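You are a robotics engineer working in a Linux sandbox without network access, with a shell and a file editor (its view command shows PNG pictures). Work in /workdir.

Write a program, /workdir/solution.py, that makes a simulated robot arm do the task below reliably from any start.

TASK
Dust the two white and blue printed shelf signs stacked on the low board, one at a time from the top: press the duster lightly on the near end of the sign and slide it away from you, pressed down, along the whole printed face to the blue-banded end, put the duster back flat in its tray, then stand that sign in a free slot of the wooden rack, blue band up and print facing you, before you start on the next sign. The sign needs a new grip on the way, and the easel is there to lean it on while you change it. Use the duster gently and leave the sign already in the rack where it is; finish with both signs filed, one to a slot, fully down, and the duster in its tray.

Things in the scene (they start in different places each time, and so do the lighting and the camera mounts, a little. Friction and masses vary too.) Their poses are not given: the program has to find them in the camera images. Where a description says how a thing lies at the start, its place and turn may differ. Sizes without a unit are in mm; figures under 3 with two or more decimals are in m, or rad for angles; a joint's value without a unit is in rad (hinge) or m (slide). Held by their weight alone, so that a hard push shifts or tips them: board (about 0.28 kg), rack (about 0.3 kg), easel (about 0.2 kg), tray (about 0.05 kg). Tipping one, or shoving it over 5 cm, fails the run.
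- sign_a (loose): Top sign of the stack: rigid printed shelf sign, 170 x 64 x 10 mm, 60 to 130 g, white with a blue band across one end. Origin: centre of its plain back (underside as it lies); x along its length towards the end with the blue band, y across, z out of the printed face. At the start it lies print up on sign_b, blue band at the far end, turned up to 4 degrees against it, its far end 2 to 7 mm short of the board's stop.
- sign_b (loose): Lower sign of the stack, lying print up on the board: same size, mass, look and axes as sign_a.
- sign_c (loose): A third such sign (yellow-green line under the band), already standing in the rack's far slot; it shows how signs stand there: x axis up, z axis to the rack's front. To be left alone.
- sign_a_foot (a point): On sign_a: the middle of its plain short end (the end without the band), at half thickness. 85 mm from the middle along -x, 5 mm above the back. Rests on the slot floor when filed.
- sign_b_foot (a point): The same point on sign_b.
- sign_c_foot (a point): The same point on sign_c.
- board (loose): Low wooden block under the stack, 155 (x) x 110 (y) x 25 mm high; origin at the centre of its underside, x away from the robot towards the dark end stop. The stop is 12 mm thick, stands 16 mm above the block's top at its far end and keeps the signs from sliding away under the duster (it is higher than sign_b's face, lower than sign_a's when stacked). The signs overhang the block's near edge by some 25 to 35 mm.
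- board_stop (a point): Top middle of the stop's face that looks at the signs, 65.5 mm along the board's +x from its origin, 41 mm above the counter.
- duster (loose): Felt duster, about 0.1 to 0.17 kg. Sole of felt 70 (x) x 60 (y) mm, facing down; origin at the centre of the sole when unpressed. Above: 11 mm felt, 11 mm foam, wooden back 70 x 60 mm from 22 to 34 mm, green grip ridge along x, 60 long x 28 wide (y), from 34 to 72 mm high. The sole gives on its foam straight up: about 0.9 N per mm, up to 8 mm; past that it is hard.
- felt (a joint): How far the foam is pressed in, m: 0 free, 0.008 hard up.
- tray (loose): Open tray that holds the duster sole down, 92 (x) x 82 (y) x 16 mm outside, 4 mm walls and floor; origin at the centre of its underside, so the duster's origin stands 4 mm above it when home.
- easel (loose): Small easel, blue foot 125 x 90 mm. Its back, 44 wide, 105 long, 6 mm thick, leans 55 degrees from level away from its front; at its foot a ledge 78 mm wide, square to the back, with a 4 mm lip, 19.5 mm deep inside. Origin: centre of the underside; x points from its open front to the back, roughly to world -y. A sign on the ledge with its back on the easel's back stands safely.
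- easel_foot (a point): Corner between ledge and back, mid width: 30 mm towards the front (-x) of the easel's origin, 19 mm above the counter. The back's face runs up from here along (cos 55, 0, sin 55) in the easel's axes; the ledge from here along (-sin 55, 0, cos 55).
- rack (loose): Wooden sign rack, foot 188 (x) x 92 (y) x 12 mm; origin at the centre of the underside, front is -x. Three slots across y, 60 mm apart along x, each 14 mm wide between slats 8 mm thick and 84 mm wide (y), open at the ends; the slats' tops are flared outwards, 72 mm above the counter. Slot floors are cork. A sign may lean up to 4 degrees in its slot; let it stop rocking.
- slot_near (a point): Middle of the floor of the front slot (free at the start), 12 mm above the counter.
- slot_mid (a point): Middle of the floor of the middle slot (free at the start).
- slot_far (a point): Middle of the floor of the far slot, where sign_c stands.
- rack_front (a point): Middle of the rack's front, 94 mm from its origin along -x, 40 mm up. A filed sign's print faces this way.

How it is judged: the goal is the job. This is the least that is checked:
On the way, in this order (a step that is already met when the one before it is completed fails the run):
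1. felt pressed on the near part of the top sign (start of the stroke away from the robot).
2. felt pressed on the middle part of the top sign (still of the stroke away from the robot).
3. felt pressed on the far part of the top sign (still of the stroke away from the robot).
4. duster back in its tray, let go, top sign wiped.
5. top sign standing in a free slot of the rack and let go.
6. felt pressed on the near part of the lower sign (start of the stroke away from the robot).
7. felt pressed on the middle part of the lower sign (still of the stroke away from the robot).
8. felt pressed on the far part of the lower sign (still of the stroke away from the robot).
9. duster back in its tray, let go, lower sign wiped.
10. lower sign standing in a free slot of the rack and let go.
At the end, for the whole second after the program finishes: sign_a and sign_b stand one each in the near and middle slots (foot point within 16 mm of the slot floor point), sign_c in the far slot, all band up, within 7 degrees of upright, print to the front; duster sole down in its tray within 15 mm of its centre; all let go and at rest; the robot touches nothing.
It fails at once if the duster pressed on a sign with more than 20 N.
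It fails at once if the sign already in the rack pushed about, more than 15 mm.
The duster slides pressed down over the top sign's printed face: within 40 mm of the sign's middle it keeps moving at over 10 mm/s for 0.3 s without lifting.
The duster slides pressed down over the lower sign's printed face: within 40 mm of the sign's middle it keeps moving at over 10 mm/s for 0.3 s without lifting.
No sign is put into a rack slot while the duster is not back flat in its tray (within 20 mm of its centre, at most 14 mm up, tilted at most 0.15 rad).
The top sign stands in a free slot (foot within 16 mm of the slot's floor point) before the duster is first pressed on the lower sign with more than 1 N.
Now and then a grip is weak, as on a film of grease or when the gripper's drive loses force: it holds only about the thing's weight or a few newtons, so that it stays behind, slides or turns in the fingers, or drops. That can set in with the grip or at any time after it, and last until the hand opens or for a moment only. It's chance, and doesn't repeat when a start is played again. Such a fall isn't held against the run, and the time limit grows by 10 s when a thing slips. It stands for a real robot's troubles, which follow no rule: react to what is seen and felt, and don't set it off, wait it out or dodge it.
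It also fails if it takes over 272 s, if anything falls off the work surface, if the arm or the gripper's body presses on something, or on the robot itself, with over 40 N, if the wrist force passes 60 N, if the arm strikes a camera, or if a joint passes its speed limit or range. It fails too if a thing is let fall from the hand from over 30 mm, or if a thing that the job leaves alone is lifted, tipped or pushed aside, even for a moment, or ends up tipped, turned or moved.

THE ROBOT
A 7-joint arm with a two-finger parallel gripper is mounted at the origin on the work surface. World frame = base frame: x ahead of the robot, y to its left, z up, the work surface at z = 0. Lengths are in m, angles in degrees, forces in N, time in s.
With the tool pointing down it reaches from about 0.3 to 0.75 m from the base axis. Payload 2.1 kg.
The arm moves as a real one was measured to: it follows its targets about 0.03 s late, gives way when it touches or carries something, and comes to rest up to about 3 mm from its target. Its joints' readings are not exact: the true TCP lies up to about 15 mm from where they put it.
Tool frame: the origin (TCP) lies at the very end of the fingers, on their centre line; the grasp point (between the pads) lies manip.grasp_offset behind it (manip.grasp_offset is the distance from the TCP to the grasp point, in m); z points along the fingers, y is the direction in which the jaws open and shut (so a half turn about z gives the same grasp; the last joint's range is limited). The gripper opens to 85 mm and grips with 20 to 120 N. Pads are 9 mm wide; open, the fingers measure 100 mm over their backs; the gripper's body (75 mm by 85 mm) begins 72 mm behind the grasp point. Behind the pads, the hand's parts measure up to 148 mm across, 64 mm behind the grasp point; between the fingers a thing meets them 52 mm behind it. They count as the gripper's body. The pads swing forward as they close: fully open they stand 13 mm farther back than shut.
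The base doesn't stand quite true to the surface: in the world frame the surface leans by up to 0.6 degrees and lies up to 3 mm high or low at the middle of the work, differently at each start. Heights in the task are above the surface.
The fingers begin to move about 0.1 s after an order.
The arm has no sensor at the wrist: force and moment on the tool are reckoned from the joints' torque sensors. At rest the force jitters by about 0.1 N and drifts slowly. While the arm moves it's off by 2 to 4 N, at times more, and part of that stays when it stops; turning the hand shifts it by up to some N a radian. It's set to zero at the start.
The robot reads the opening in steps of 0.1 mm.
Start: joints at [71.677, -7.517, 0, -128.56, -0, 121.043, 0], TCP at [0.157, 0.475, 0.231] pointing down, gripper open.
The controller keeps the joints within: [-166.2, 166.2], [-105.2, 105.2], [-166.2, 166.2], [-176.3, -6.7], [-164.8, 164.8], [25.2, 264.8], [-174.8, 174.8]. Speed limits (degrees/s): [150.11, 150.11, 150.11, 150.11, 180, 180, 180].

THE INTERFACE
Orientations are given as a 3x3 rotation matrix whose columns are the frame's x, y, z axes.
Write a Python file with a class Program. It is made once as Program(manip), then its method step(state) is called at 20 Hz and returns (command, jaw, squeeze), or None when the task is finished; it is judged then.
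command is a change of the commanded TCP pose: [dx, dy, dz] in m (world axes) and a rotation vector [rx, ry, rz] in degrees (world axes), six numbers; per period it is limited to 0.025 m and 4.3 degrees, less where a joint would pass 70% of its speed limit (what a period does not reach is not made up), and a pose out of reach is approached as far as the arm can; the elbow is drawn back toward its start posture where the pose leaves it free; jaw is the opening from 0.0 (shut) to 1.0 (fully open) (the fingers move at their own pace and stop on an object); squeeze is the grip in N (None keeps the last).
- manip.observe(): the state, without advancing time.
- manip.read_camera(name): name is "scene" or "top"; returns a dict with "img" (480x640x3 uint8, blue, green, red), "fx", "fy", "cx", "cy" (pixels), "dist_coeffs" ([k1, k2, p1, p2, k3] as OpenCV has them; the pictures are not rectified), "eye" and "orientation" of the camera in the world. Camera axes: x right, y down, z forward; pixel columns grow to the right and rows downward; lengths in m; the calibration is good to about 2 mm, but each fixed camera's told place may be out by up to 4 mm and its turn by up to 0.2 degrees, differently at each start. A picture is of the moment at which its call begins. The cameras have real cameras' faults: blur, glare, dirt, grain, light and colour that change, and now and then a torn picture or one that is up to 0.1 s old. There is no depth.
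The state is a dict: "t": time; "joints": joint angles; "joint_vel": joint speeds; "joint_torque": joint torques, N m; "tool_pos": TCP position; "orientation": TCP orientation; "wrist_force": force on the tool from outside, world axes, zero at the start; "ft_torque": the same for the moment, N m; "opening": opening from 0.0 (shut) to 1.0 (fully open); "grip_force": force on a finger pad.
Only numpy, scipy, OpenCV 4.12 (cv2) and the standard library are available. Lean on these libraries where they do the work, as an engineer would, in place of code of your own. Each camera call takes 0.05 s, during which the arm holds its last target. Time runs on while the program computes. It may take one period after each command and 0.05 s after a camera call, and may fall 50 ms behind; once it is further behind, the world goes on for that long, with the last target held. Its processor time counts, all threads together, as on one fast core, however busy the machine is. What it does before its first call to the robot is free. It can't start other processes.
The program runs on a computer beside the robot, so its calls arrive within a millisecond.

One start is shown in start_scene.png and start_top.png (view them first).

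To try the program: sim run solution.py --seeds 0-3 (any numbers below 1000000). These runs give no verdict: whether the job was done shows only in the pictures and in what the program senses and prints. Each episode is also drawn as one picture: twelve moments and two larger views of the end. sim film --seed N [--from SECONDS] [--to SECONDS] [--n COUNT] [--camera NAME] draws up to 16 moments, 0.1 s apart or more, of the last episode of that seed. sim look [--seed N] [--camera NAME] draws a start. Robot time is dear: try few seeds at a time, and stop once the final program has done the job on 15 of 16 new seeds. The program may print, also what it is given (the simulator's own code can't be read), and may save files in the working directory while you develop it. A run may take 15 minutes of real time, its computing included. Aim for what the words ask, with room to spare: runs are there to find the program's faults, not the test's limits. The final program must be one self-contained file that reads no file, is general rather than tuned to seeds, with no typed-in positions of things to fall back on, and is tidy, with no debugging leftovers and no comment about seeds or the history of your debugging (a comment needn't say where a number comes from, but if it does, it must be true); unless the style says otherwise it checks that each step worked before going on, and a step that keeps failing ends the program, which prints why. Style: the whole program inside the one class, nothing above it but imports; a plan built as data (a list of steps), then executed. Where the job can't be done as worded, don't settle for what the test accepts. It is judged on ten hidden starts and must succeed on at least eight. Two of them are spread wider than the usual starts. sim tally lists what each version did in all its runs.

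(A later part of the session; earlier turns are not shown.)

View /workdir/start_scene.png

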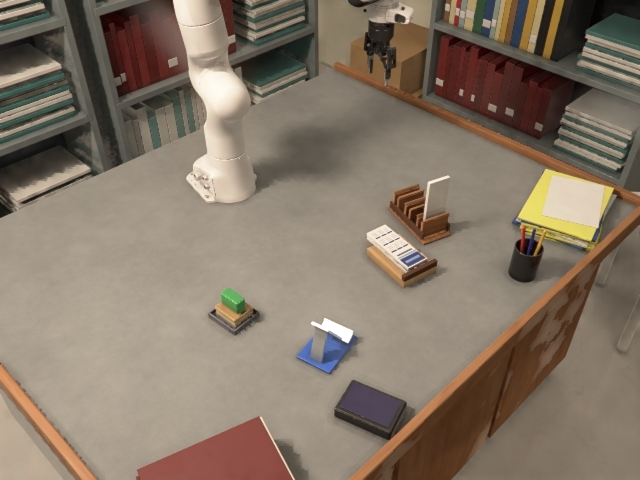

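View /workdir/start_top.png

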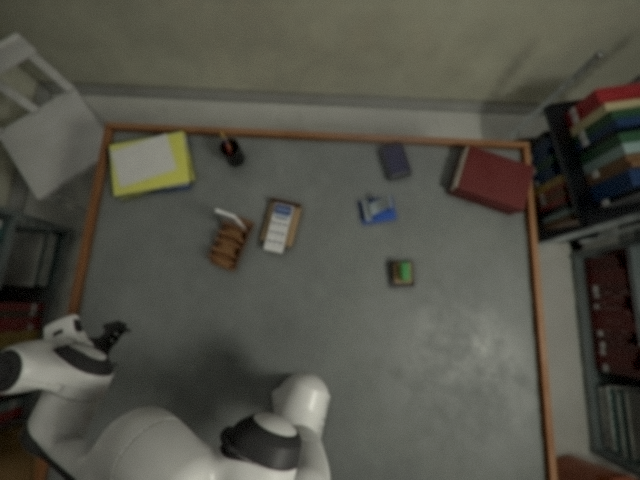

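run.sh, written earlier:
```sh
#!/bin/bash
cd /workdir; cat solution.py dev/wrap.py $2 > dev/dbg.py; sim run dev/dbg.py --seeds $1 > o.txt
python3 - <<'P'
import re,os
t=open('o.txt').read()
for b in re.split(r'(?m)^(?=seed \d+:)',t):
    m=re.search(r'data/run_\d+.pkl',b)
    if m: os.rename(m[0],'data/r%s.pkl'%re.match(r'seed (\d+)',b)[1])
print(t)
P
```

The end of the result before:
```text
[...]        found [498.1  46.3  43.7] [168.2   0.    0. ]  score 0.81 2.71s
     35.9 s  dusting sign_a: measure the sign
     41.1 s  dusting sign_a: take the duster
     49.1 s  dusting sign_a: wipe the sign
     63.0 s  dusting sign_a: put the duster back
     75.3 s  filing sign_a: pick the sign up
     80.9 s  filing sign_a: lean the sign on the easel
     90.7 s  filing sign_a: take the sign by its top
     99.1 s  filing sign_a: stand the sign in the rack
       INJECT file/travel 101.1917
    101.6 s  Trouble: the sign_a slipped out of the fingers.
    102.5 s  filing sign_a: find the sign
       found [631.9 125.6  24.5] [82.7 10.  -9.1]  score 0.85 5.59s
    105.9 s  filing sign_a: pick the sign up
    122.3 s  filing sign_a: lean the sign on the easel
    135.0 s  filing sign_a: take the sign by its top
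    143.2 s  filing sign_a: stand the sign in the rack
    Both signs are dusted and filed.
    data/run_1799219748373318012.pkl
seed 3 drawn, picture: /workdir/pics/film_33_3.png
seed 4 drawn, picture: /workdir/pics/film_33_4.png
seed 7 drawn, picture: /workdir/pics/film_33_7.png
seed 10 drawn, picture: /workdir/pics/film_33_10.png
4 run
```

```bash
cd /workdir; mkdir -p data/rel; for s in 3 4 7 10; do cp data/r$s.pkl data/rel/a$s.pkl; done
cat > dev/rel.py <<'E'
import os; os.environ['OMP_NUM_THREADS']=os.environ['OPENBLAS_NUM_THREADS']='1'
import sys,pickle,glob,time,numpy as np,cv2
sys.path.insert(0,'.'); from solution import Program,Rotation
from multiprocessing import Pool
np.set_printoptions(precision=0,suppress=True,linewidth=200)
def one(f):
    R,fv,fp=pickle.load(open(f,'rb'))[2];O=[];prev=None
    for V,n,th,st,cal,fac,ts in R:
        if prev is not None and np.allclose(prev,th[n]):continue
        prev=th[n];P=Program(None);P.things=dict(th);P.state=st;P.calibration=cal;P.facing=fac;P.top_shift=ts;P.first_views=fv;P.first_places=fp
        sc=[];ch=P.choose
        def c(*a,**k): r=ch(*a,**k);sc.append((r,P.things[a[1]]));return r
        P.choose=c;t=time.time()
        try:P.relocate(V,n);T=P.things[n]
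        except RuntimeError:T=sc[-1][1]
        txt=f"{f} {n} last {prev[:3,3]*1000} -> {T[:3,3]*1000} {Rotation.from_matrix(T[:3,:3]).as_euler('ZYX',degrees=True)} {sc[-1][0]:.2f} {time.time()-t:.1f}s";I=[]
        for v in V:
            im=np.clip(v.image@np.linalg.inv(P.OPPONENT).T*140,0,255).astype(np.uint8)
            o=np.clip(P.project(v,prev[:3,3]*[1,1,.3]).astype(int)-65,0,(510,350));k=3;im=cv2.resize(im[o[1]:o[1]+130,o[0]:o[0]+130],None,fx=k,fy=k,interpolation=cv2.INTER_CUBIC)
            for i,q in enumerate(P.project(v,P.corners(P.models[n][:1 if n!='duster' else 9],T)).reshape(-1,2)): cv2.circle(im,tuple(((q-o+.5)*k).astype(int)),2,(0,0,255) if i%8<4 else (255,255,0),-1)
            I.append(im)
        O.append((txt,np.hstack(I)))
    return O
O=sum(Pool(4).map(one,sorted(glob.glob('data/rel/'+sys.argv[1]+'*.pkl')),1),[])
print('\n'.join(o[0] for o in O));T=[o[1] for o in O]
if len(T)%2:T.append(T[0]*0)
cv2.imwrite('pics/show.png',np.vstack([np.hstack(T[i:i+2]) for i in range(0,len(T),2)]))
E
python3 dev/rel.py a; cp pics/show.png pics/f.png; python3 dev/show.py 4 79 150
```

View /workdir/pics/f.png

View /workdir/pics/show.png

```text
data/rel/a10.pkl duster last [499.  47.  89.] -> [498.  46.  44.] [168.   0.   0.] 0.81 4.3s
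data/rel/a10.pkl sign_a last [573.  73. 168.] -> [632. 126.  25.] [83. 10. -9.] 0.85 7.9s
data/rel/a3.pkl sign_a last [ 446. -206.  157.] -> [ 446. -206.  157.] [-106.  -55.   -1.] -1.00 7.4s
data/rel/a4.pkl sign_a last [549. 230. 203.] -> [456.  29.   0.] [120.   0.   0.] 0.62 5.4s
data/rel/a4.pkl sign_a last [ 544. -442.   89.] -> [ 533. -364.   44.] [93. 26.  3.] 0.65 7.1s
data/rel/a7.pkl duster last [546. -30.  81.] -> [ 540. -103.   -1.] [128.   0.   0.] 0.48 4.6s
79.1 find  choose easel [-0.4 -0.1  0. ] [ 0.   0.  -0.1] score 0.71 0.14s
79.1 find  choose tray [0.  0.1 0. ] [ 0.   0.  -0.1] score 0.89 0.13s
79.1 find  choose sign_a [-202.  -186.6  121.5] [84.7 57.9 85.1] score 0.62 3.51s
89.0 take_flat    sight [-0.2 -0.2] -> [-0.2 -0.2]
89.0 take_flat  choose sign_a [-24.8   9.5   0. ] [ 0.   0.  13.9] score 0.82 0.08s
89.0 take_flat confirm sign_a 0.85
91.8 take_flat grasp sign_a 63.6 37.3 [3.1 0.7 2.4] [   2.6   13.8   -3.4 -142.7    1.6  156.6 -135.7]
100.9 lean    sight [ 0.3 -0. ] -> [0.2 0. ]
100.9 lean  choose sign_a [-3.4  0.   0.2] [-0.   0.7 -0. ] score 0.33 0.24s
104.9 lean feel False left 3.2
111.0 take_top    sight [-0.   0.1] -> [-0.   0.1]
111.0 take_top  fit easel [ 1.9 -0.2  0. ] [0.  0.  1.1] 0.07s
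111.0 take_top  fit sign_a [-0.2  0.8  0.3] [-0.   0.2 -0. ] 0.06s
111.0 take_top confirm sign_a 0.40
118.0 find  choose easel [-0.4 -0.2  0. ] [0.  0.  0.1] score 0.46 0.17s
118.0 find  choose tray [-1.8  9.2  0. ] [0.  0.  6.6] score 0.49 0.14s
118.0 find  choose sign_a [-80.2 -17.6  37.2] [ -43.6    2.7 -168.3] score 0.65 4.68s
131.0 take_flat    sight [-0.2  0.1] -> [-0.1  0. ]
131.0 take_flat  choose sign_a [-0.2 -0.5 -0. ] [-0.  -0.  -3.1] score 0.64 0.12s
131.0 take_flat confirm sign_a 0.64
133.6 take_flat grasp sign_a 61.6 39.2 [2.6 1.3 2.4] [ -13.3   29.7  -16.7 -113.6  -31.7  148.9  -89. ]
141.6 lean    sight [ 0.2 -0. ] -> [ 0.1 -0. ]
141.6 lean  choose sign_a [-3.3  0.  -2.1] [-1.6  6.5  1.2] score 0.80 0.28s
145.3 lean feel False left 1.2
```

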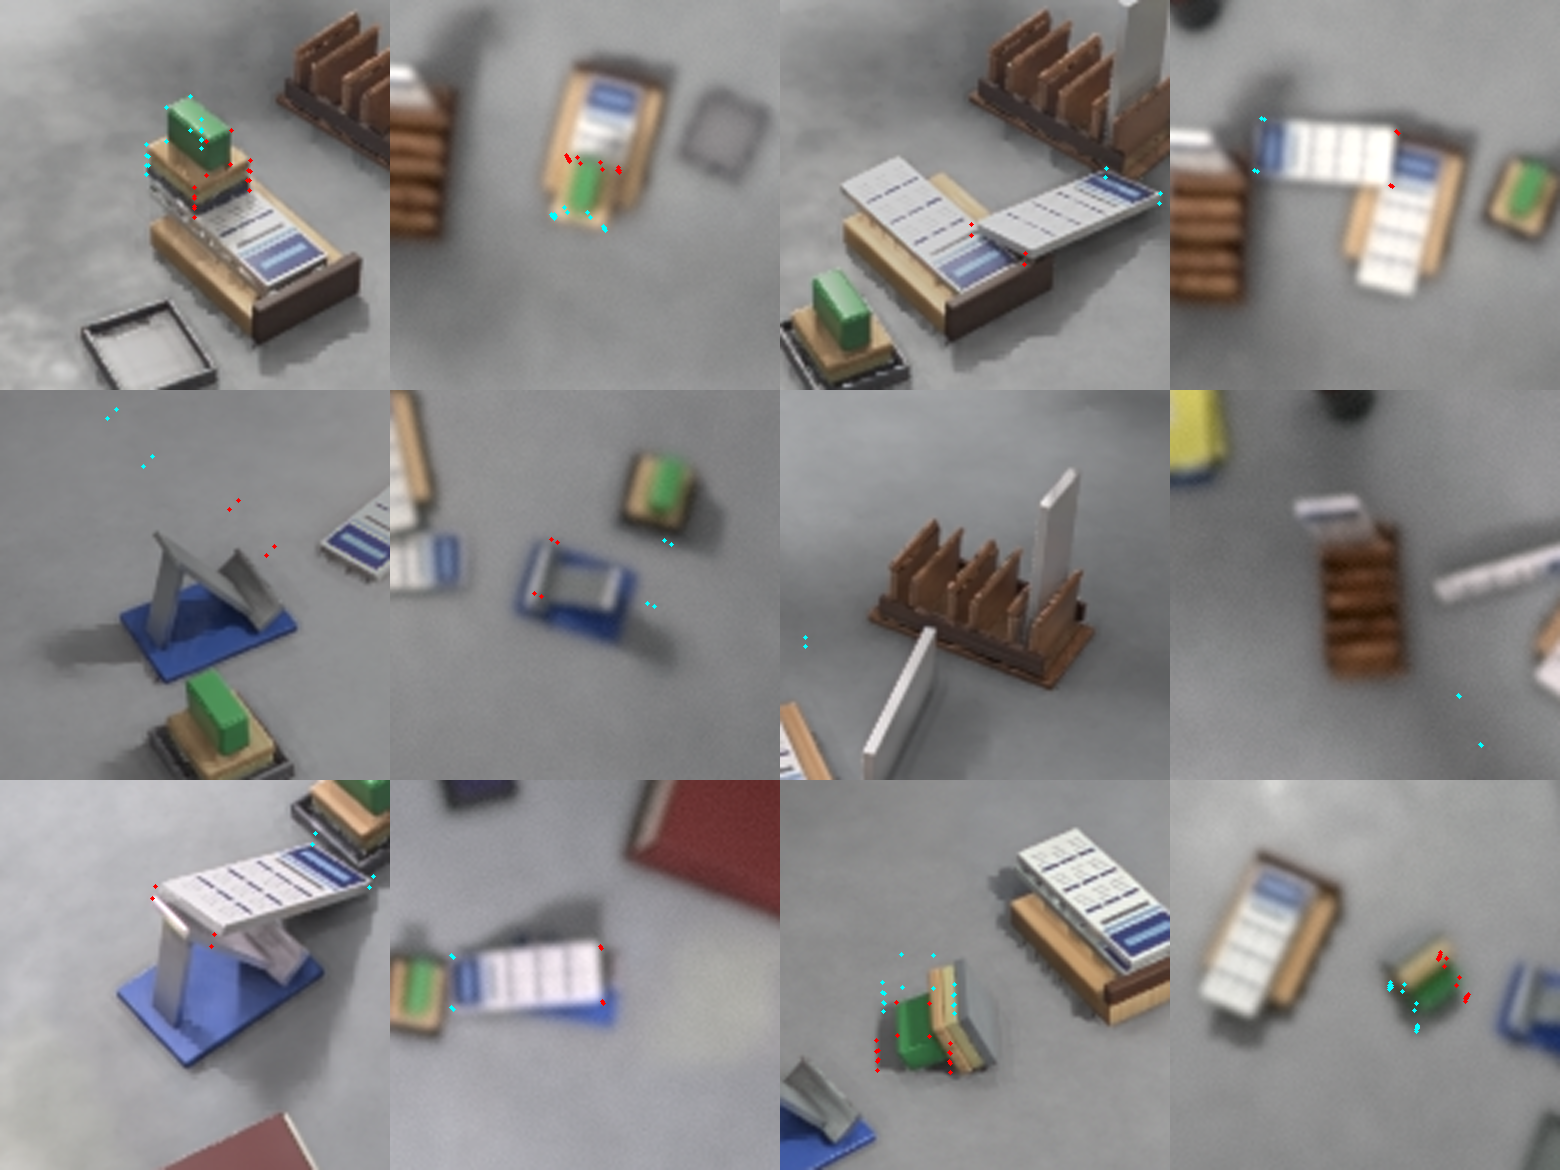

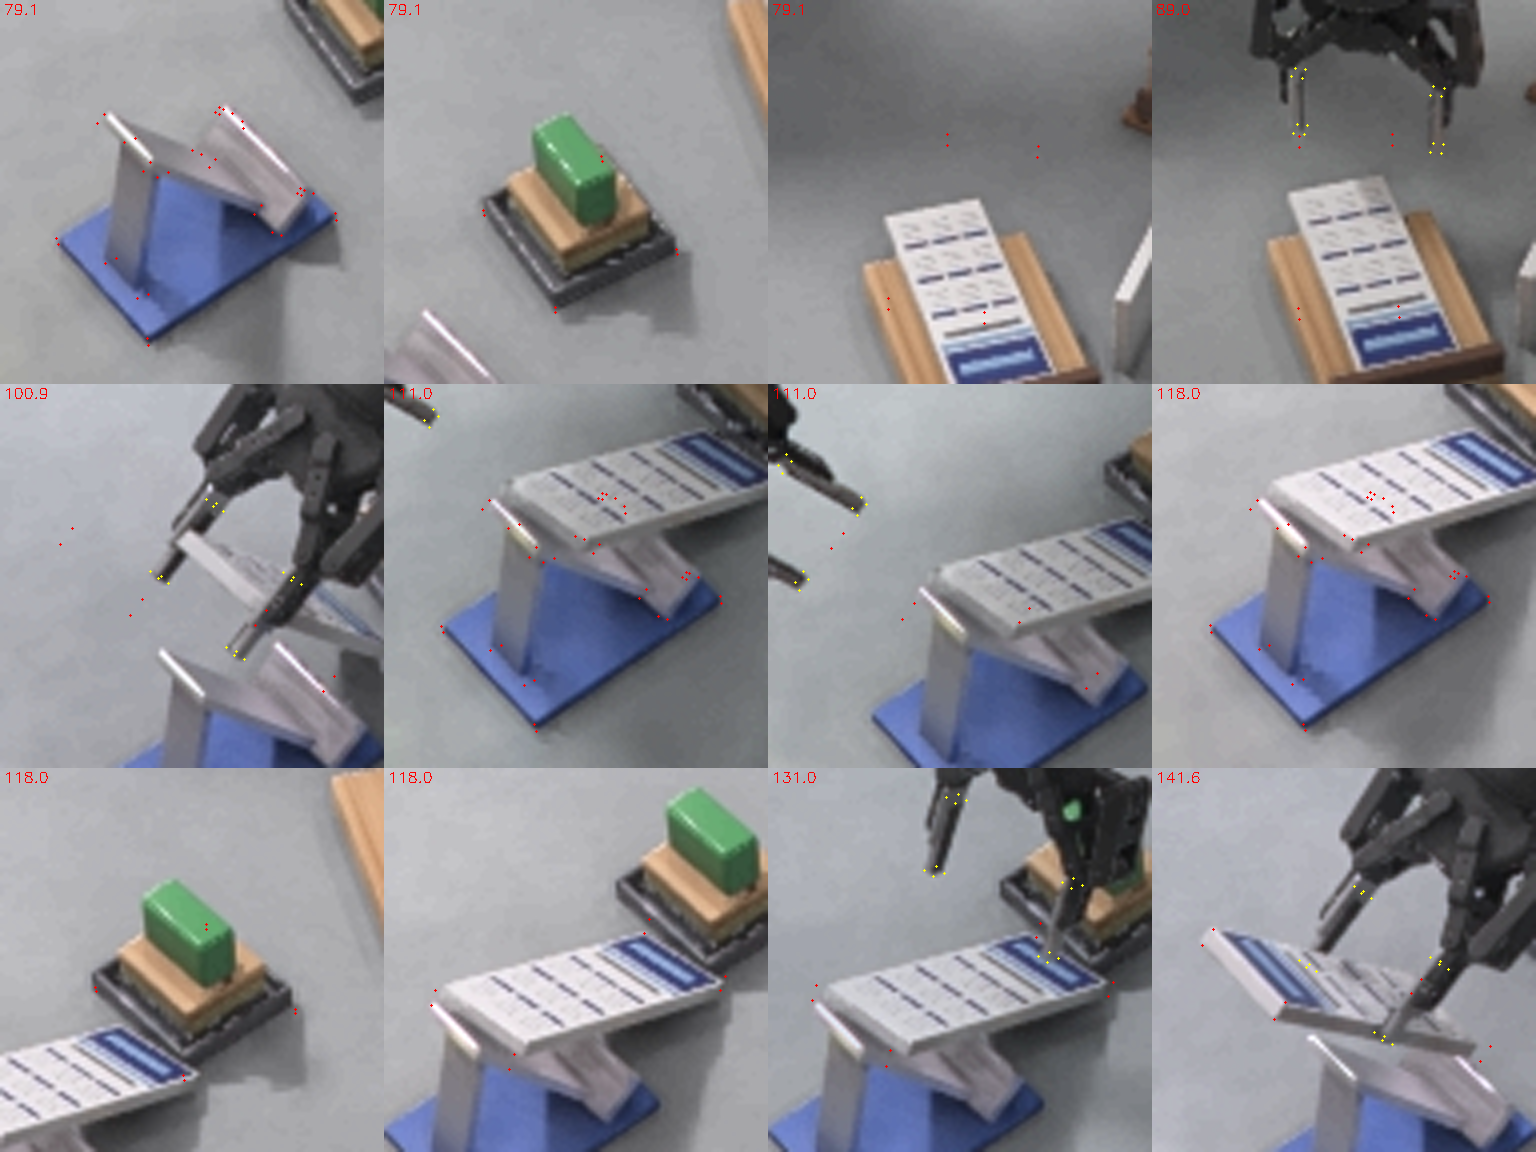

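```bash
cd /workdir; PYTHONPATH=dev python3 - <<'E'
from ed import *
section('    def relocate(','    # ---------------------------------------------------------------- places','''    def relocate(self, views, name):
        """Try the thing in every way it may have come to rest, and keep the one that the views bear out."""
        last = self.things.pop(name)
        stand = "tray" if name == "duster" else "easel"
        was = self.things[stand]
        if self.choose(views, stand, self.nearby(views, stand)) < 0.6:
            self.things[stand] = was
        self.things[name] = last
        guesses = self.fallen_guesses(views, name)
        if name != "duster":
            guesses += [(self.on_easel() @ self.pose((0, y, 0)) @ self.facing, (3, 6, 4, 1, 3, 3), 0)
                        for y in (-0.012, 0, 0.012)]
            guesses += [guess for slot in self.free_slots(name) for guess in self.slot_guesses(slot)]
        if self.choose(views, name, guesses, (2, 2, 1.5, 1.5, 1, 1, 0, 0), self.is_credible) < 0.55:
            self.things[name] = last
            raise RuntimeError(f"the {name} is nowhere to be seen")
        pose = self.things[name]
        from_foot = pose[:2, 3] - (last[:2, 3] - 0.085 * last[:2, 0])
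        if pose[2, 2] < -0.8 and pose[:2, 0] @ from_foot < 0:
            self.things[name] = pose @ self.pose(yaw=180)  # the band is hidden; a sign topples away from its foot

    def fallen_guesses(self, views, name):
        """Guesses for a fallen thing, round where it was last and where its colour has newly appeared."""
        top = views[1]
        if name == "duster":
            mask = self.colour_masks(top)["green"]
            attitudes = [self.pose((0, 0, -0.0013)), self.pose((0, 0.035, 0.041), roll=113),
                         self.pose((-0.035, 0, 0.039), pitch=97)]
            levels = (0, 0.004, 0.025, 0.035, 0.045)
        else:
            light = self.blurred(top.image, 1)[..., 0]
            mask = (light > 0.75) & (light > 1.25 * self.blurred(self.first_views[1].image, 1)[..., 0])
            attitudes = [np.eye(4), self.turned_over(True), self.pose((0, 0, 0.032), roll=90),
                         self.pose((0, 0, 0.032), roll=-90)]
            levels = (0, 0.025, 0.035)
        centres = self.patches(top, mask, 0.03)[:2]
        if all(np.linalg.norm(self.things[name][:2, 3] - centre) > 0.04 for centre in centres):
            centres.append(self.things[name][:2, 3])
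        matches = [(*self.search(views, self.models[name],
                                 [self.pose((*centre, height), yaw) @ attitude for yaw in range(0, 360, 15)], 0.06), height)
                   for centre, attitude, height in product(centres, attitudes, (0, 0.035))]
        guesses = []
        for _, pose, height in sorted(matches, key=lambda match: -match[0])[:10]:
            sight = pose[:3, 3] - views[0].eye
            guesses += [(self.pose(sight * (level - height) / sight[2]) @ pose, self.level_slack(pose), 0)
                        for level in levels if abs(level - height) < 0.015]
            guesses.append((pose, (10, 10, 10, 15, 15, 15), 0.02))
        return guesses

    def is_credible(self, bodies, name, score):
        """A find lies on top of the other things, and its place did not look as much like it at the start."""
        model, pose = bodies[name]
        corners = self.corners(model[:1], pose)[0]
        spine = np.linspace(corners[:4].mean(0), corners[4:].mean(0), 10)
        buried = pose[2, 0] < 0.7 and np.mean(self.skyline(spine, 0, name) > spine[:, 2] + 0.003) > 0.25
        return not buried and (self.distance(pose, self.first_places[name]) < 0.03
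                               or self.agreement(self.first_views, bodies, name) < score - 0.1)

''')
section('    def best_grip(','    def holding_at','''    def best_grip(self, name, grips, destinations=()):
        """The first of the grips with the least trouble, where the thing is now and where it is to go."""
        least, best = np.inf, None
        for grip in grips:
            trouble = sum(self.trouble(pose @ grip, name) for pose in (self.things[name], *destinations))
            if trouble < least:
                least, best = trouble, grip
            if not trouble:
                break
        self.expect(name, least < 100, "lies where the hand cannot get at it")
        return best

    def trouble(self, tool, name):
        """How awkward a tool pose at a thing is: 0 is easy, 100 is out of the question."""
        if tool[2, 2] > -0.25:
            return 100
        joints = self.joints_for(tool @ self.pose((0, 0, -0.05)))
        stretch = max(joints[3] + 60, -168 - joints[3], 0)
        hand = self.corners(self.hand_model(self.jaw * self.STROKE), tool)
        blocked = (self.skyline(hand, 0, name) > hand[..., 2]).any()
        return 3 * stretch + 3 * max(abs(joints[6]) - 140, 0) + 60 * blocked

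''')
edit('''        grip = self.best_grip("duster", [self.pose((0, 0, 0.038), yaw, roll=180) for yaw in (0, 180)])
        self.jaw = 0.06 / self.STROKE
''','''        """Grip the ridge from above; a toppled duster is taken aslant, between the ridge's faces that stand upright."""
        duster = self.things["duster"]
        by_ends = abs(duster[2, 1]) > 0.7
        width = 0.06 if by_ends else 0.028
        self.jaw = min((width + 0.032) / self.STROKE, 1.0)
        grips = [self.pose((0, 0, 0.054), yaw + 90 * by_ends, slant, 180) @ self.pose((0, 0, 0.008 if slant else 0.016))
                 for slant in ([0] if self.is_upright("duster") else [50, -50, 60, -60]) for yaw in (0, 180)]
        grip = self.best_grip("duster", grips)
''','self.grasp("duster", 0.028)','self.grasp("duster", width)',
'''            seat = self.things["tray"] @ self.pose((0, 0, 0.004 + height))
            return self.holding_at(seat @ self.pose(yaw=0 if self.in_hand[0, 0] > 0 else 180))

''','''            return self.holding_at(self.things["tray"] @ self.pose((0, 0, 0.004 + height)))

        self.turn_duster_for(self.things["tray"])
''','''        clears_stop =''','''        self.turn_duster_for(self.raised(self.things[sign], 0.01))
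        clears_stop =''',
'''    def holding_at(''','''    def turn_duster_for(self, place):
        """The duster is the same after a half turn: count it as held whichever way round suits the place."""
        self.in_hand = min(self.in_hand, self.in_hand @ self.pose(yaw=180),
                           key=lambda in_hand: self.trouble(place @ np.linalg.inv(in_hand), "duster"))

    def holding_at(''',
'''    def is_on_easel(''','''    def is_upright(self, name):
        return self.things[name][2, 2] > 0.7

    def is_lying(self, sign):
        return not self.held and not self.is_on_easel(sign) and abs(self.things[sign][2, 2]) > 0.6

    def is_on_easel(''','not (self.held or self.is_on_easel(sign) or self.is_filed(sign))','self.is_lying(sign)',
'''self.take_flat, sign,
                      needed''','self.take_flat, sign, needed',
'''                entry(dusting, "set the duster down for a new grip", self.return_duster,
                      needed=lambda: self.held),
                entry(dusting, "find the duster", self.find, "duster", needed=lambda: "duster" in self.lost),
''','''                entry(dusting, "find the duster", self.find, "duster", needed=lambda: "duster" in self.lost),
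                entry(dusting, "pick the toppled duster up", self.take_duster,
                      needed=lambda: not self.held and not self.is_upright("duster")),
                entry(dusting, "set the duster down for a new grip", self.return_duster, needed=lambda: self.held),
''','''        grip = self.best_grip(sign, [self.facing @ self.pose((x, 0, tips), yaw, roll=180)
                                     for x in (0, 0.015, -0.015, 0.03, -0.03) for yaw in (0, 180)])
        self.jaw = 1.0
''','''        self.jaw = 1.0
        grip = self.best_grip(sign, [self.facing @ self.pose((x, 0, tips), yaw, roll=180)
                                     for x in (0, 0.015, -0.015, 0.03, -0.03) for yaw in (0, 180)])
''','''        light, red, yellow = np.moveaxis(cv2.GaussianBlur(views[1].image, (0, 0), 1), 2, 0)
        wood = (red > 0.1 * light) & (yellow > 0.15 * light)
''','''        masks = self.colour_masks(views[1])
''','yellow < -0.4 * light, 0.01','"blue", 0.01','(red < -0.25 * light) & (yellow > 0), 0.07','"green", 0.07','wood, 0.05','"wood", 0.05','wood, 0.03','"wood", 0.03',
'members, mask, height','members, cue, height','self.patches(views[1], mask, height)','self.patches(views[1], masks[cue], height)',
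'''    def patches(''','''    def colour_masks(self, view):
        light, red, yellow = np.moveaxis(self.blurred(view.image, 1), 2, 0)
        return {"blue": yellow < -0.3 * light, "green": (red < -0.15 * light) & (yellow > 0),
                "wood": (red > 0.08 * light) & (yellow > 0.12 * light)}

    def patches(''','is_credible=lambda bodies, score: True','accept=None','score > best and is_credible(bodies, score)','score > best and (accept is None or accept(bodies, name, score))',
'''        turns = [pose @ self.pose(yaw=turn) for turn in range(-15, 16, 5)]
        return [(pose, self.FLAT, 0), (self.search(views, self.models[name], turns, 0.03)[1], self.FLAT, 0.03)]
''','''        turns = [pose @ self.nudge((0, 0, 0), np.radians(turn) * pose[2, :3]) for turn in range(-15, 16, 5)]
        _, pushed = self.search(views, self.models[name], turns, 0.03)
        return [(pose, self.level_slack(pose), 0), (pushed, self.level_slack(pose), 0.03)]

    @staticmethod
    def level_slack(pose):
        """Slack that lets a thing slide and turn on the counter, whichever of its sides is up."""
        up = np.abs(pose[2, :3])
        return np.r_[6 * (1 - up), 4 * up]
''','{"tray": (2, 2, 0, 0, 0, 1)}','{"tray": (3, 3, 0, 0, 0, 2)}','box("black floor", 92, 82, (0, 4))','box("metal", 84, 74, (0, 4))')
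section('''        twist = self.pose(yaw=90''','''        view = yield''','''        self.jaw = 0.04 / self.STROKE
        swings = range(0, 71, 10) if self.is_on_easel(sign) else (0, 30, -30, 50, -50, 65, -65)
        grips = [self.facing @ self.pose((0.065, 0, 0.005), -swing) @ self.pose((-0.012, 0, 0), pitch=-90)
                 @ self.pose(yaw=twist) for swing in swings for twist in (90, -90)]
        grip = self.best_grip(sign, grips, [self.in_slot(self.things["rack"], self.free_slots(sign)[0])])
        yield from self.travel(self.things[sign] @ grip @ self.pose((0, 0, -0.055)))
''')
edit('''        seat = np.linalg.inv(self.things["easel"]) @ self.things[sign]
        self.fit([view], {"easel": self.FLAT})
        self.things[sign] = self.things["easel"] @ seat
''','''        if self.is_on_easel(sign):
            seat = np.linalg.inv(self.things["easel"]) @ self.things[sign]
            self.fit([view], {"easel": self.FLAT})
            self.things[sign] = self.things["easel"] @ seat
''')
E
python3 dev/rel.py a
cat > dev/t2.py <<'E'
import os; os.environ['OMP_NUM_THREADS']=os.environ['OPENBLAS_NUM_THREADS']='1'
import sys,pickle,time,glob,numpy as np,cv2
sys.path.insert(0,'.'); from solution import Program
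from types import SimpleNamespace as NS
from multiprocessing import Pool
np.set_printoptions(precision=0,suppress=True,linewidth=200)
f=lambda T:np.r_[T[:2,3]*1000,np.degrees(np.arctan2(-T[0,1],T[1,1]))]
def one(s):
    d=pickle.load(open(f'data/s{s}.pkl','rb'));P=Program(NS(read_camera=lambda c:d[c].pop()));P.state=d['st'];P.aim=P.sent=P.tool()
    M=[];se=P.search
    def x(*a): r=se(*a);M.append(r[0]);return r
    P.search=x;list(P.survey());o=f'{s} '+' '.join(str(f(P.things[n])) for n in('easel','tray','rack','board'))+f' {np.array(M[::2])*100}'
    bg=P.best_grip;G=[]
    def b(n,g,de=()):
        t=time.time();r=bg(n,g,de);G.append(([i for i,k in enumerate(g) if k is r][0],[round(P.trouble(p@r,n)) for p in(P.things[n],*de)],round(time.time()-t,1)));return r
    P.best_grip=b;P.forces=[np.zeros(3)]
    next(P.take_duster());next(P.take_flat('sign_a'));P.things['sign_a']=P.in_slot(P.things['rack'],0);next(P.take_flat('sign_b'));P.things['sign_b']=P.on_easel();next(P.take_top('sign_b'))
    return o+str(G)
print('\n'.join(Pool(4).map(one,range(int(sys.argv[1]),int(sys.argv[2])))))
E
python3 dev/t2.py 0 16
```

View /workdir/pics/show.png

```text
data/rel/a10.pkl duster last [499.  47.  89.] -> [498.  46.  44.] [168.   0.   0.] 0.81 2.4s
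data/rel/a10.pkl sign_a last [573.  73. 168.] -> [631. 129.  19.] [84. 10. -3.] 0.77 5.1s
data/rel/a3.pkl sign_a last [ 446. -206.  157.] -> [479.  20.   0.] [-87.   0.   0.] 0.84 4.8s
data/rel/a4.pkl sign_a last [549. 230. 203.] -> [594.  74.  32.] [-68.   0.  90.] 0.90 4.7s
data/rel/a4.pkl sign_a last [ 544. -442.   89.] -> [593.  75.  32.] [-68.   0.  90.] 0.91 6.1s
data/rel/a7.pkl duster last [546. -30.  81.] -> [586. -73.  41.] [-47.   0. 113.] 0.76 3.4s
0 [ 418. -207.  -83.] [ 612. -239.    6.] [529. 281.  -1.] [640.  90. -17.] [72. 75. 74. 68.][(0, [0], 0.0), (0, [0], 0.0), (0, [0], 0.0), (0, [0, 0], 0.0)]
1 [ 581. -184.  -93.] [ 542. -445.  -13.] [552. 264.  10.] [647.  65.   0.] [76. 84. 76. 85.][(0, [0], 0.0), (0, [0], 0.0), (0, [0], 0.0), (0, [0, 0], 0.0)]
2 [ 542. -421. -108.] [ 516. -103.  -15.] [492. 398.   7.] [639.  50.   9.] [83. 78. 79. 78.][(0, [0], 0.0), (0, [0], 0.0), (0, [0], 0.0), (2, [0, 0], 0.1)]
3 [ 449. -191. -107.] [ 563. -293.  -15.] [525. 259.  -3.] [616.  45.  15.] [69. 74. 79. 76.][(0, [0], 0.0), (0, [0], 0.0), (0, [0], 0.0), (0, [0, 0], 0.0)]
4 [ 545. -422.  -95.] [ 509. -250.  -14.] [545. 245.  11.] [544. -54. -30.] [74. 80. 85. 88.][(0, [0], 0.0), (0, [0], 0.0), (0, [0], 0.0), (4, [0, 0], 0.1)]
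5 [ 485. -257. -115.] [ 442. -437.  -25.] [479. 429.  10.] [532. 110.   4.] [80. 82. 81. 78.][(0, [0], 0.0), (0, [0], 0.0), (0, [0], 0.0), (0, [0, 0], 0.0)]
6 [ 588.  -93. -113.] [ 611. -378.  -30.] [443. 368.   3.] [571. 108.  13.] [79. 76. 80. 82.][(0, [0], 0.0), (0, [0], 0.0), (0, [0], 0.0), (0, [0, 0], 0.0)]
7 [ 531. -258. -104.] [ 362. -279.  -14.] [423. 432.  19.] [596.  88. -18.] [79. 78. 81. 76.][(0, [0], 0.0), (0, [0], 0.0), (0, [0], 0.0), (0, [0, 0], 0.0)]
8 [ 618. -313.  -68.] [589. -98. -20.] [551. 266.  -4.] [574.  88.  -0.] [74. 74. 83. 71.][(0, [0], 0.0), (0, [0], 0.0), (0, [0], 0.0), (8, [0, 0], 0.1)]
9 [ 651. -277.  -83.] [ 444. -258.   -6.] [395. 376.  25.] [609.  83.  -7.] [72. 80. 82. 72.][(0, [0], 0.0), (0, [0], 0.0), (0, [0], 0.0), (6, [0, 0], 0.1)]
10 [ 633. -276.  -94.] [ 583. -112.  -24.] [539. 260.  -3.] [575.  31. -12.] [72. 70. 79. 82.][(0, [0], 0.0), (0, [0], 0.0), (0, [0], 0.0), (2, [0, 0], 0.1)]
11 [507. -88. -76.] [ 443. -261.  -24.] [505. 400.   8.] [558. 111. -22.] [80. 75. 81. 79.][(0, [0], 0.0), (0, [0], 0.0), (0, [0], 0.0), (0, [0, 0], 0.0)]
12 [566. -91. -62.] [ 527. -402.   -8.] [500. 412.   3.] [576.  95.  -0.] [80. 70. 87. 81.][(0, [0], 0.0), (0, [0], 0.0), (0, [0], 0.0), (0, [0, 0], 0.0)]
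13 [ 621. -241.  -54.] [ 473. -301.  -33.] [515. 318.  13.] [552. -18. -10.] [76. 80. 82. 75.][(0, [0], 0.0), (0, [0], 0.0), (0, [0], 0.0), (10, [0, 0], 0.2)]
14 [ 432. -291.  -95.] [ 585. -287.  -28.] [544. 299.   9.] [647. -43.  23.] [75. 77. 82. 79.][(0, [0], 0.0), (0, [0], 0.0), (0, [0], 0.0), (0, [0, 0], 0.0)]
15 [ 435. -130.  -97.] [ 483. -456.  -20.] [405. 392.  19.] [567.  23.   7.] [80. 80. 86. 82.][(0, [0], 0.0), (0, [0], 0.0), (0, [0], 0.0), (0, [0, 0], 0.0)]
```

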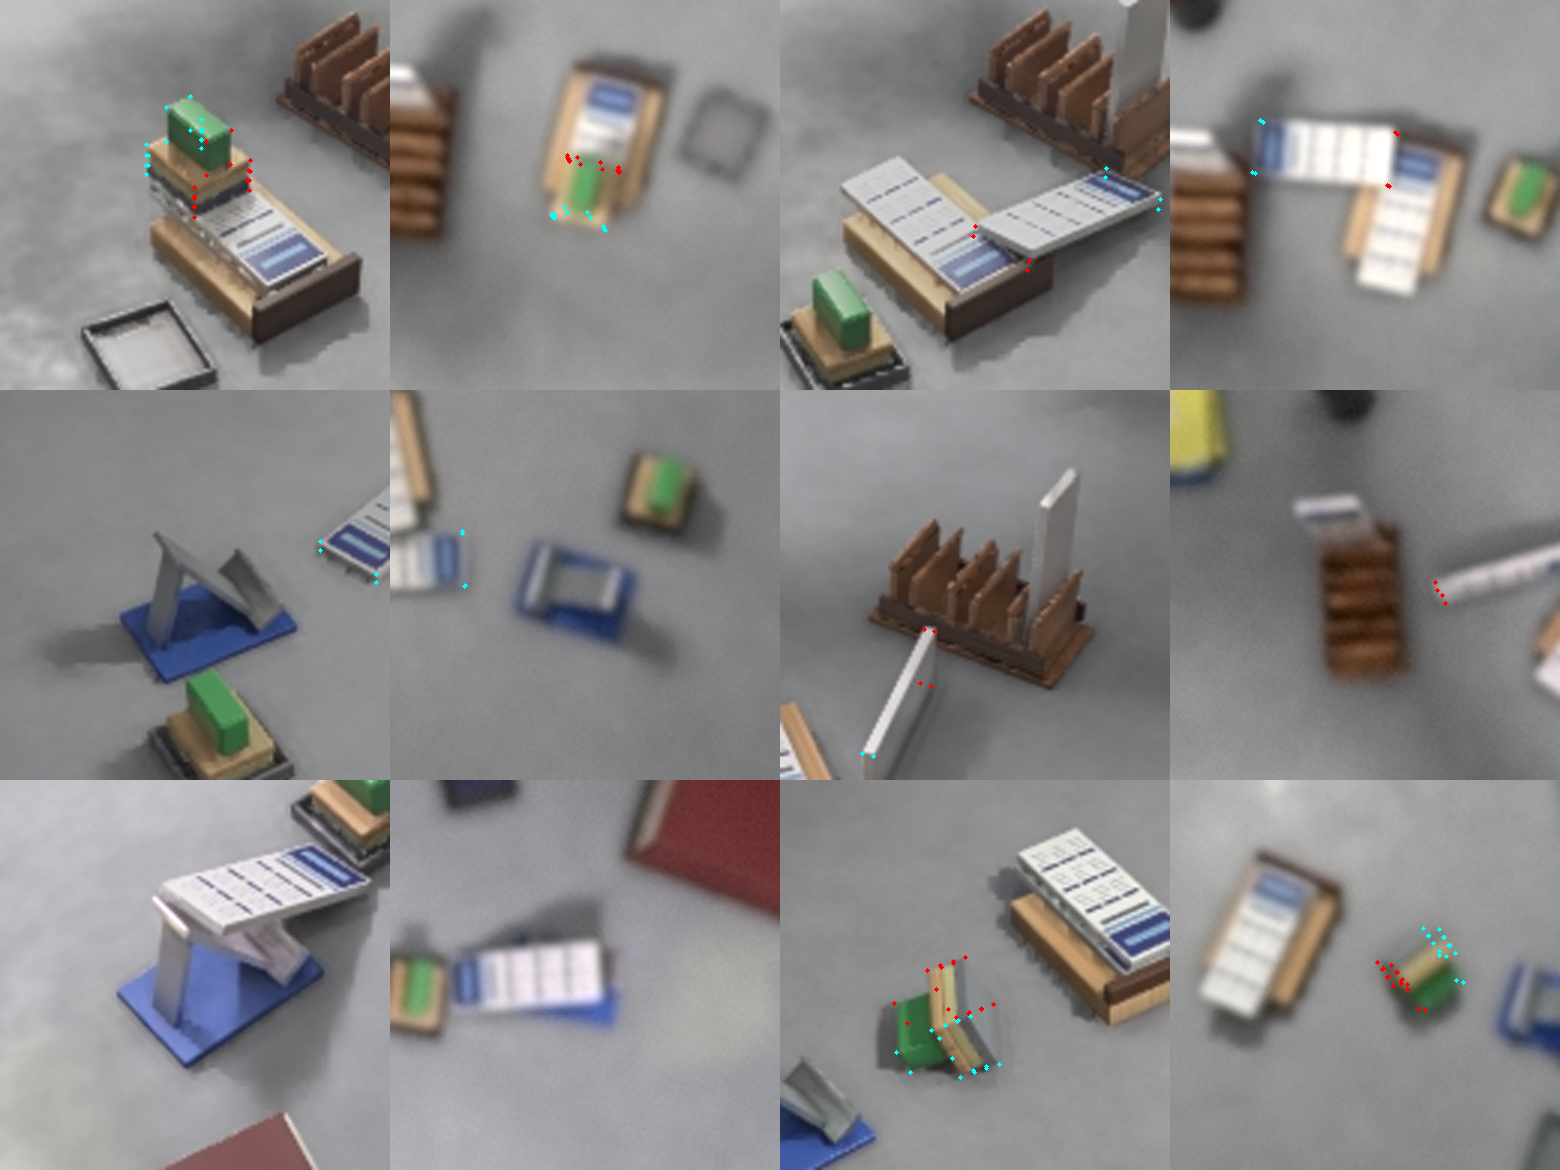

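```bash
cd /workdir; PYTHONPATH=dev python3 - <<'E'
from ed import *
edit('''        pose = self.things[name]
        from_foot''','''        pose = self.things[name]
        tipped = [(pose @ self.pose(roll=roll), (6, 6, 6, 8, 8, 8), 0.03) for roll in (-8, 0, 8)]
        self.choose(views, name, [(pose, (0,) * 6, 0)] + tipped, schedule)
        pose = self.things[name]
        from_foot''','''        if self.choose(views, name, guesses, (2, 2, 1.5, 1.5, 1, 1, 0, 0), self.is_credible) < 0.55:''','''        schedule = (2, 2, 1.5, 1.5, 1, 1, 0, 0)
        if self.choose(views, name, guesses, schedule, self.is_credible) < 0.5:''',
'box("black", 70, 60, (0, 11))','box("grey", 70, 60, (0, 11))','"pad": (100','"grey": (100','("pad", tip','("grey", tip',
'''        self.track((yield from self.look()), sign)

    def take_duster''','''        yield from self.wait(0.1)
        self.track(self.picture("scene"), sign)

    def take_duster''',
'''        self.choose([view], name, [(before, firm, 0)] + [(pose, loose, 0.04) for pose in [before] + likely])
''','''        score = self.choose([view], name, [(before, firm, 0)] + [(pose, loose, 0.04) for pose in [before] + likely])
        self.require(score > 0.38, f"the {name} is not seen in the fingers")
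''','foot_at(0)[2, 3] < 0.025','foot_at(0)[2, 3] < 0.018',
'''        self.require(self.distance(self.tool(), sign_at(0, 0.003)) < 0.02, "the sign caught above the ledge")
''','''        self.require(self.distance(self.tool(), sign_at(0, 0.003)) < 0.027, "the sign caught above the ledge")
''')
E
sed -i "s/'pad' in/'grey' in/" dev/show.py
cat > dev/inj.py <<'E'


_Dbg = Program
class Program(_Dbg):
    """Test harness: lets go of things on the way."""
    CASES={(531,-258):{'return_duster/travel':14,'take_top/lift':8},(545,-422):{'dust/slide':25,'file/travel':68},(618,-313):{'take_duster/lift':10,'take_flat/lift':14,'take_top/lift':14},(449,-191):{'dust/travel':22,'file/travel':35}}
    def build_plan(s):
        s.drop=0; s.todo=None
        return [p for p in super().build_plan() if 'sign_b' not in p.stage and p.stage!='finish']
    def step(s,st):
        r=super().step(st)
        if r is None or not s.things: return r
        if s.todo is None: s.todo=s.CASES[min(s.CASES,key=lambda k:np.linalg.norm(s.things['easel'][:2,3]*1000-k))]
        for k in s.todo:
            if s.log[-1][0].startswith(k):
                s.todo[k]-=1
                if s.todo[k]==0: s.drop=7; s.j=st['opening']+.08; print('   INJECT',k,st['t'])
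        if s.drop: s.drop-=1; return r[0],s.j,r[2]
        return r
E
dev/run.sh 3,4,7,8 dev/inj.py | grep -v "calibration at\|survey"
```

```text
seed 3: ran (170.01 s, 23.91 s of it while the program computed)
  peaks (forces smoothed over 0.04 s; joint_speed as a share of its limit): {'wrist_N': 10.37, 'joint_speed': 0.52}
  printed:
     24.2 s  dusting sign_a: measure the sign
     24.3 s  dusting sign_a: take the duster
     31.2 s  dusting sign_a: wipe the sign
       INJECT dust/travel 32.25
     32.9 s  Trouble: the duster slipped out of the fingers.
     33.8 s  dusting sign_a: find the duster
       found [547.6 -88.4  -1.3] [3.2 0.  0. ]  score 0.79 0.38s
     37.7 s  dusting sign_a: measure the sign
     43.8 s  dusting sign_a: take the duster
     52.1 s  dusting sign_a: wipe the sign
     63.1 s  dusting sign_a: put the duster back
     71.9 s  filing sign_a: pick the sign up
     78.5 s  filing sign_a: lean the sign on the easel
     89.2 s  filing sign_a: take the sign by its top
     97.3 s  filing sign_a: stand the sign in the rack
       INJECT file/travel 98.9667
     99.5 s  Trouble: the sign_a slipped out of the fingers.
    100.4 s  filing sign_a: find the sign
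       found [450.7  50.1  10. ] [ 87.8   0.  180. ]  score 0.93 0.45s
    103.7 s  filing sign_a: pick the sign up
    116.5 s  filing sign_a: lean the sign on the easel
    129.1 s  filing sign_a: take the sign by its top
    137.1 s  Trouble: the sign_a slipped out of the fingers.
    138.0 s  filing sign_a: find the sign
       found [ 447.2 -203.3   95.2] [-107.6  -54.3 -178.9]  score 0.89 0.37s
    142.6 s  filing sign_a: take the sign by its top
    156.7 s  filing sign_a: stand the sign in the rack
    Both signs are dusted and filed.
    data/run_1799220162662914328.pkl
seed 4: ran (106.31 s, 12.36 s of it while the program computed)
  peaks (forces smoothed over 0.04 s; joint_speed as a share of its limit): {'wrist_N': 8.46, 'joint_speed': 0.53}
  printed:
     22.6 s  dusting sign_a: measure the sign
     22.7 s  dusting sign_a: take the duster
     29.2 s  dusting sign_a: wipe the sign
     40.6 s  dusting sign_a: put the duster back
     48.1 s  filing sign_a: pick the sign up
     53.6 s  filing sign_a: lean the sign on the easel
     63.0 s  filing sign_a: take the sign by its top
     71.6 s  filing sign_a: stand the sign in the rack
       INJECT file/travel 74.925
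     75.5 s  Trouble: the sign_a slipped out of the fingers.
     76.4 s  filing sign_a: find the sign
       found [592.2  76.8  32. ] [-68.3   0.   90. ]  score 0.91 0.41s
     79.2 s  filing sign_a: take the sign by its top
     93.8 s  filing sign_a: stand the sign in the rack
    Both signs are dusted and filed.
    data/run_1799220090058993926.pkl
seed 7: ran (156.3 s, 20.5 s of it while the program computed)
  peaks (forces smoothed over 0.04 s; joint_speed as a share of its limit): {'wrist_N': 10.49, 'joint_speed': 0.72}
  printed:
     22.6 s  dusting sign_a: measure the sign
     22.7 s  dusting sign_a: take the duster
     29.5 s  dusting sign_a: wipe the sign
     40.9 s  dusting sign_a: put the duster back
       INJECT return_duster/travel 42.4667
     43.1 s  Trouble: the duster slipped out of the fingers.
     44.0 s  dusting sign_a: find the duster
       found [584.6 -71.6  41.3] [-36.5   1.6 112.9]  score 0.76 0.33s
     48.2 s  dusting sign_a: pick the toppled duster up
     63.4 s  Trouble: the duster slipped out of the fingers.
     64.3 s  dusting sign_a: find the duster
       found [582.7 -65.8  41.2] [-37.7   1.7 112.9]  score 0.76 0.30s
     71.5 s  dusting sign_a: pick the toppled duster up
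     87.2 s  dusting sign_a: set the duster down for a new grip
     96.2 s  filing sign_a: pick the sign up
    103.6 s  filing sign_a: lean the sign on the easel
    113.0 s  filing sign_a: take the sign by its top
       INJECT take_top/lift 120.7083
    121.3 s  Trouble: the sign_a slipped out of the fingers.
    122.2 s  filing sign_a: find the sign
       found [ 529.7 -276.6   86.6] [-104.4  -54.6    0.5]  score 0.91 0.47s
    127.3 s  filing sign_a: take the sign by its top
    142.3 s  filing sign_a: stand the sign in the rack
    Both signs are dusted and filed.
    data/run_1799220154704920023.pkl
seed 8: ran (172.91 s, 21.66 s of it while the program computed)
  peaks (forces smoothed over 0.04 s; joint_speed as a share of its limit): {'wrist_N': 10.36, 'joint_speed': 0.71}
  printed:
     23.7 s  dusting sign_a: measure the sign
     23.8 s  dusting sign_a: take the duster
       INJECT take_duster/lift 29.675
     30.3 s  Trouble: the duster slipped out of the fingers.
     31.2 s  dusting sign_a: find the duster
       found [ 588.8 -100.9    2.7] [161.4   0.    0. ]  score 0.75 0.39s
     35.9 s  dusting sign_a: measure the sign
     39.5 s  dusting sign_a: take the duster
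     48.0 s  dusting sign_a: wipe the sign
     59.1 s  dusting sign_a: put the duster back
     67.2 s  filing sign_a: pick the sign up
       INJECT take_flat/lift 72.55
     73.2 s  Trouble: the sign_a slipped out of the fingers.
     74.1 s  filing sign_a: find the sign
       found [551.1  89.7  35. ] [-2.1  0.   0. ]  score 0.88 0.67s
     78.2 s  filing sign_a: pick the sign up
     90.5 s  filing sign_a: lean the sign on the easel
     99.5 s  filing sign_a: take the sign by its top
       INJECT take_top/lift 107.7917
    109.8 s  Trouble: the grip is weak.
    110.7 s  filing sign_a: take the sign by its top
    116.4 s  filing sign_a: stand the sign in the rack
    121.4 s  Trouble: the sign has shifted in the fingers.
    123.0 s  filing sign_a: lean the sign on the easel
    131.9 s  filing sign_a: take the sign by its top
    133.7 s  Trouble: the sign_a is not where it should be.
    134.8 s  filing sign_a: find the sign
       found [ 629.8 -325.5   86.1] [-68.3 -55.2  -0.4]  score 0.76 0.38s
    140.4 s  filing sign_a: take the sign by its top
    154.8 s  filing sign_a: stand the sign in the rack
    Both signs are dusted and filed.
    data/run_1799220167232270306.pkl
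seed 3 drawn, picture: /workdir/pics/film_37_3.png
seed 4 drawn, picture: /workdir/pics/film_37_4.png
seed 7 drawn, picture: /workdir/pics/film_37_7.png
seed 8 drawn, picture: /workdir/pics/film_37_8.png
4 run
```

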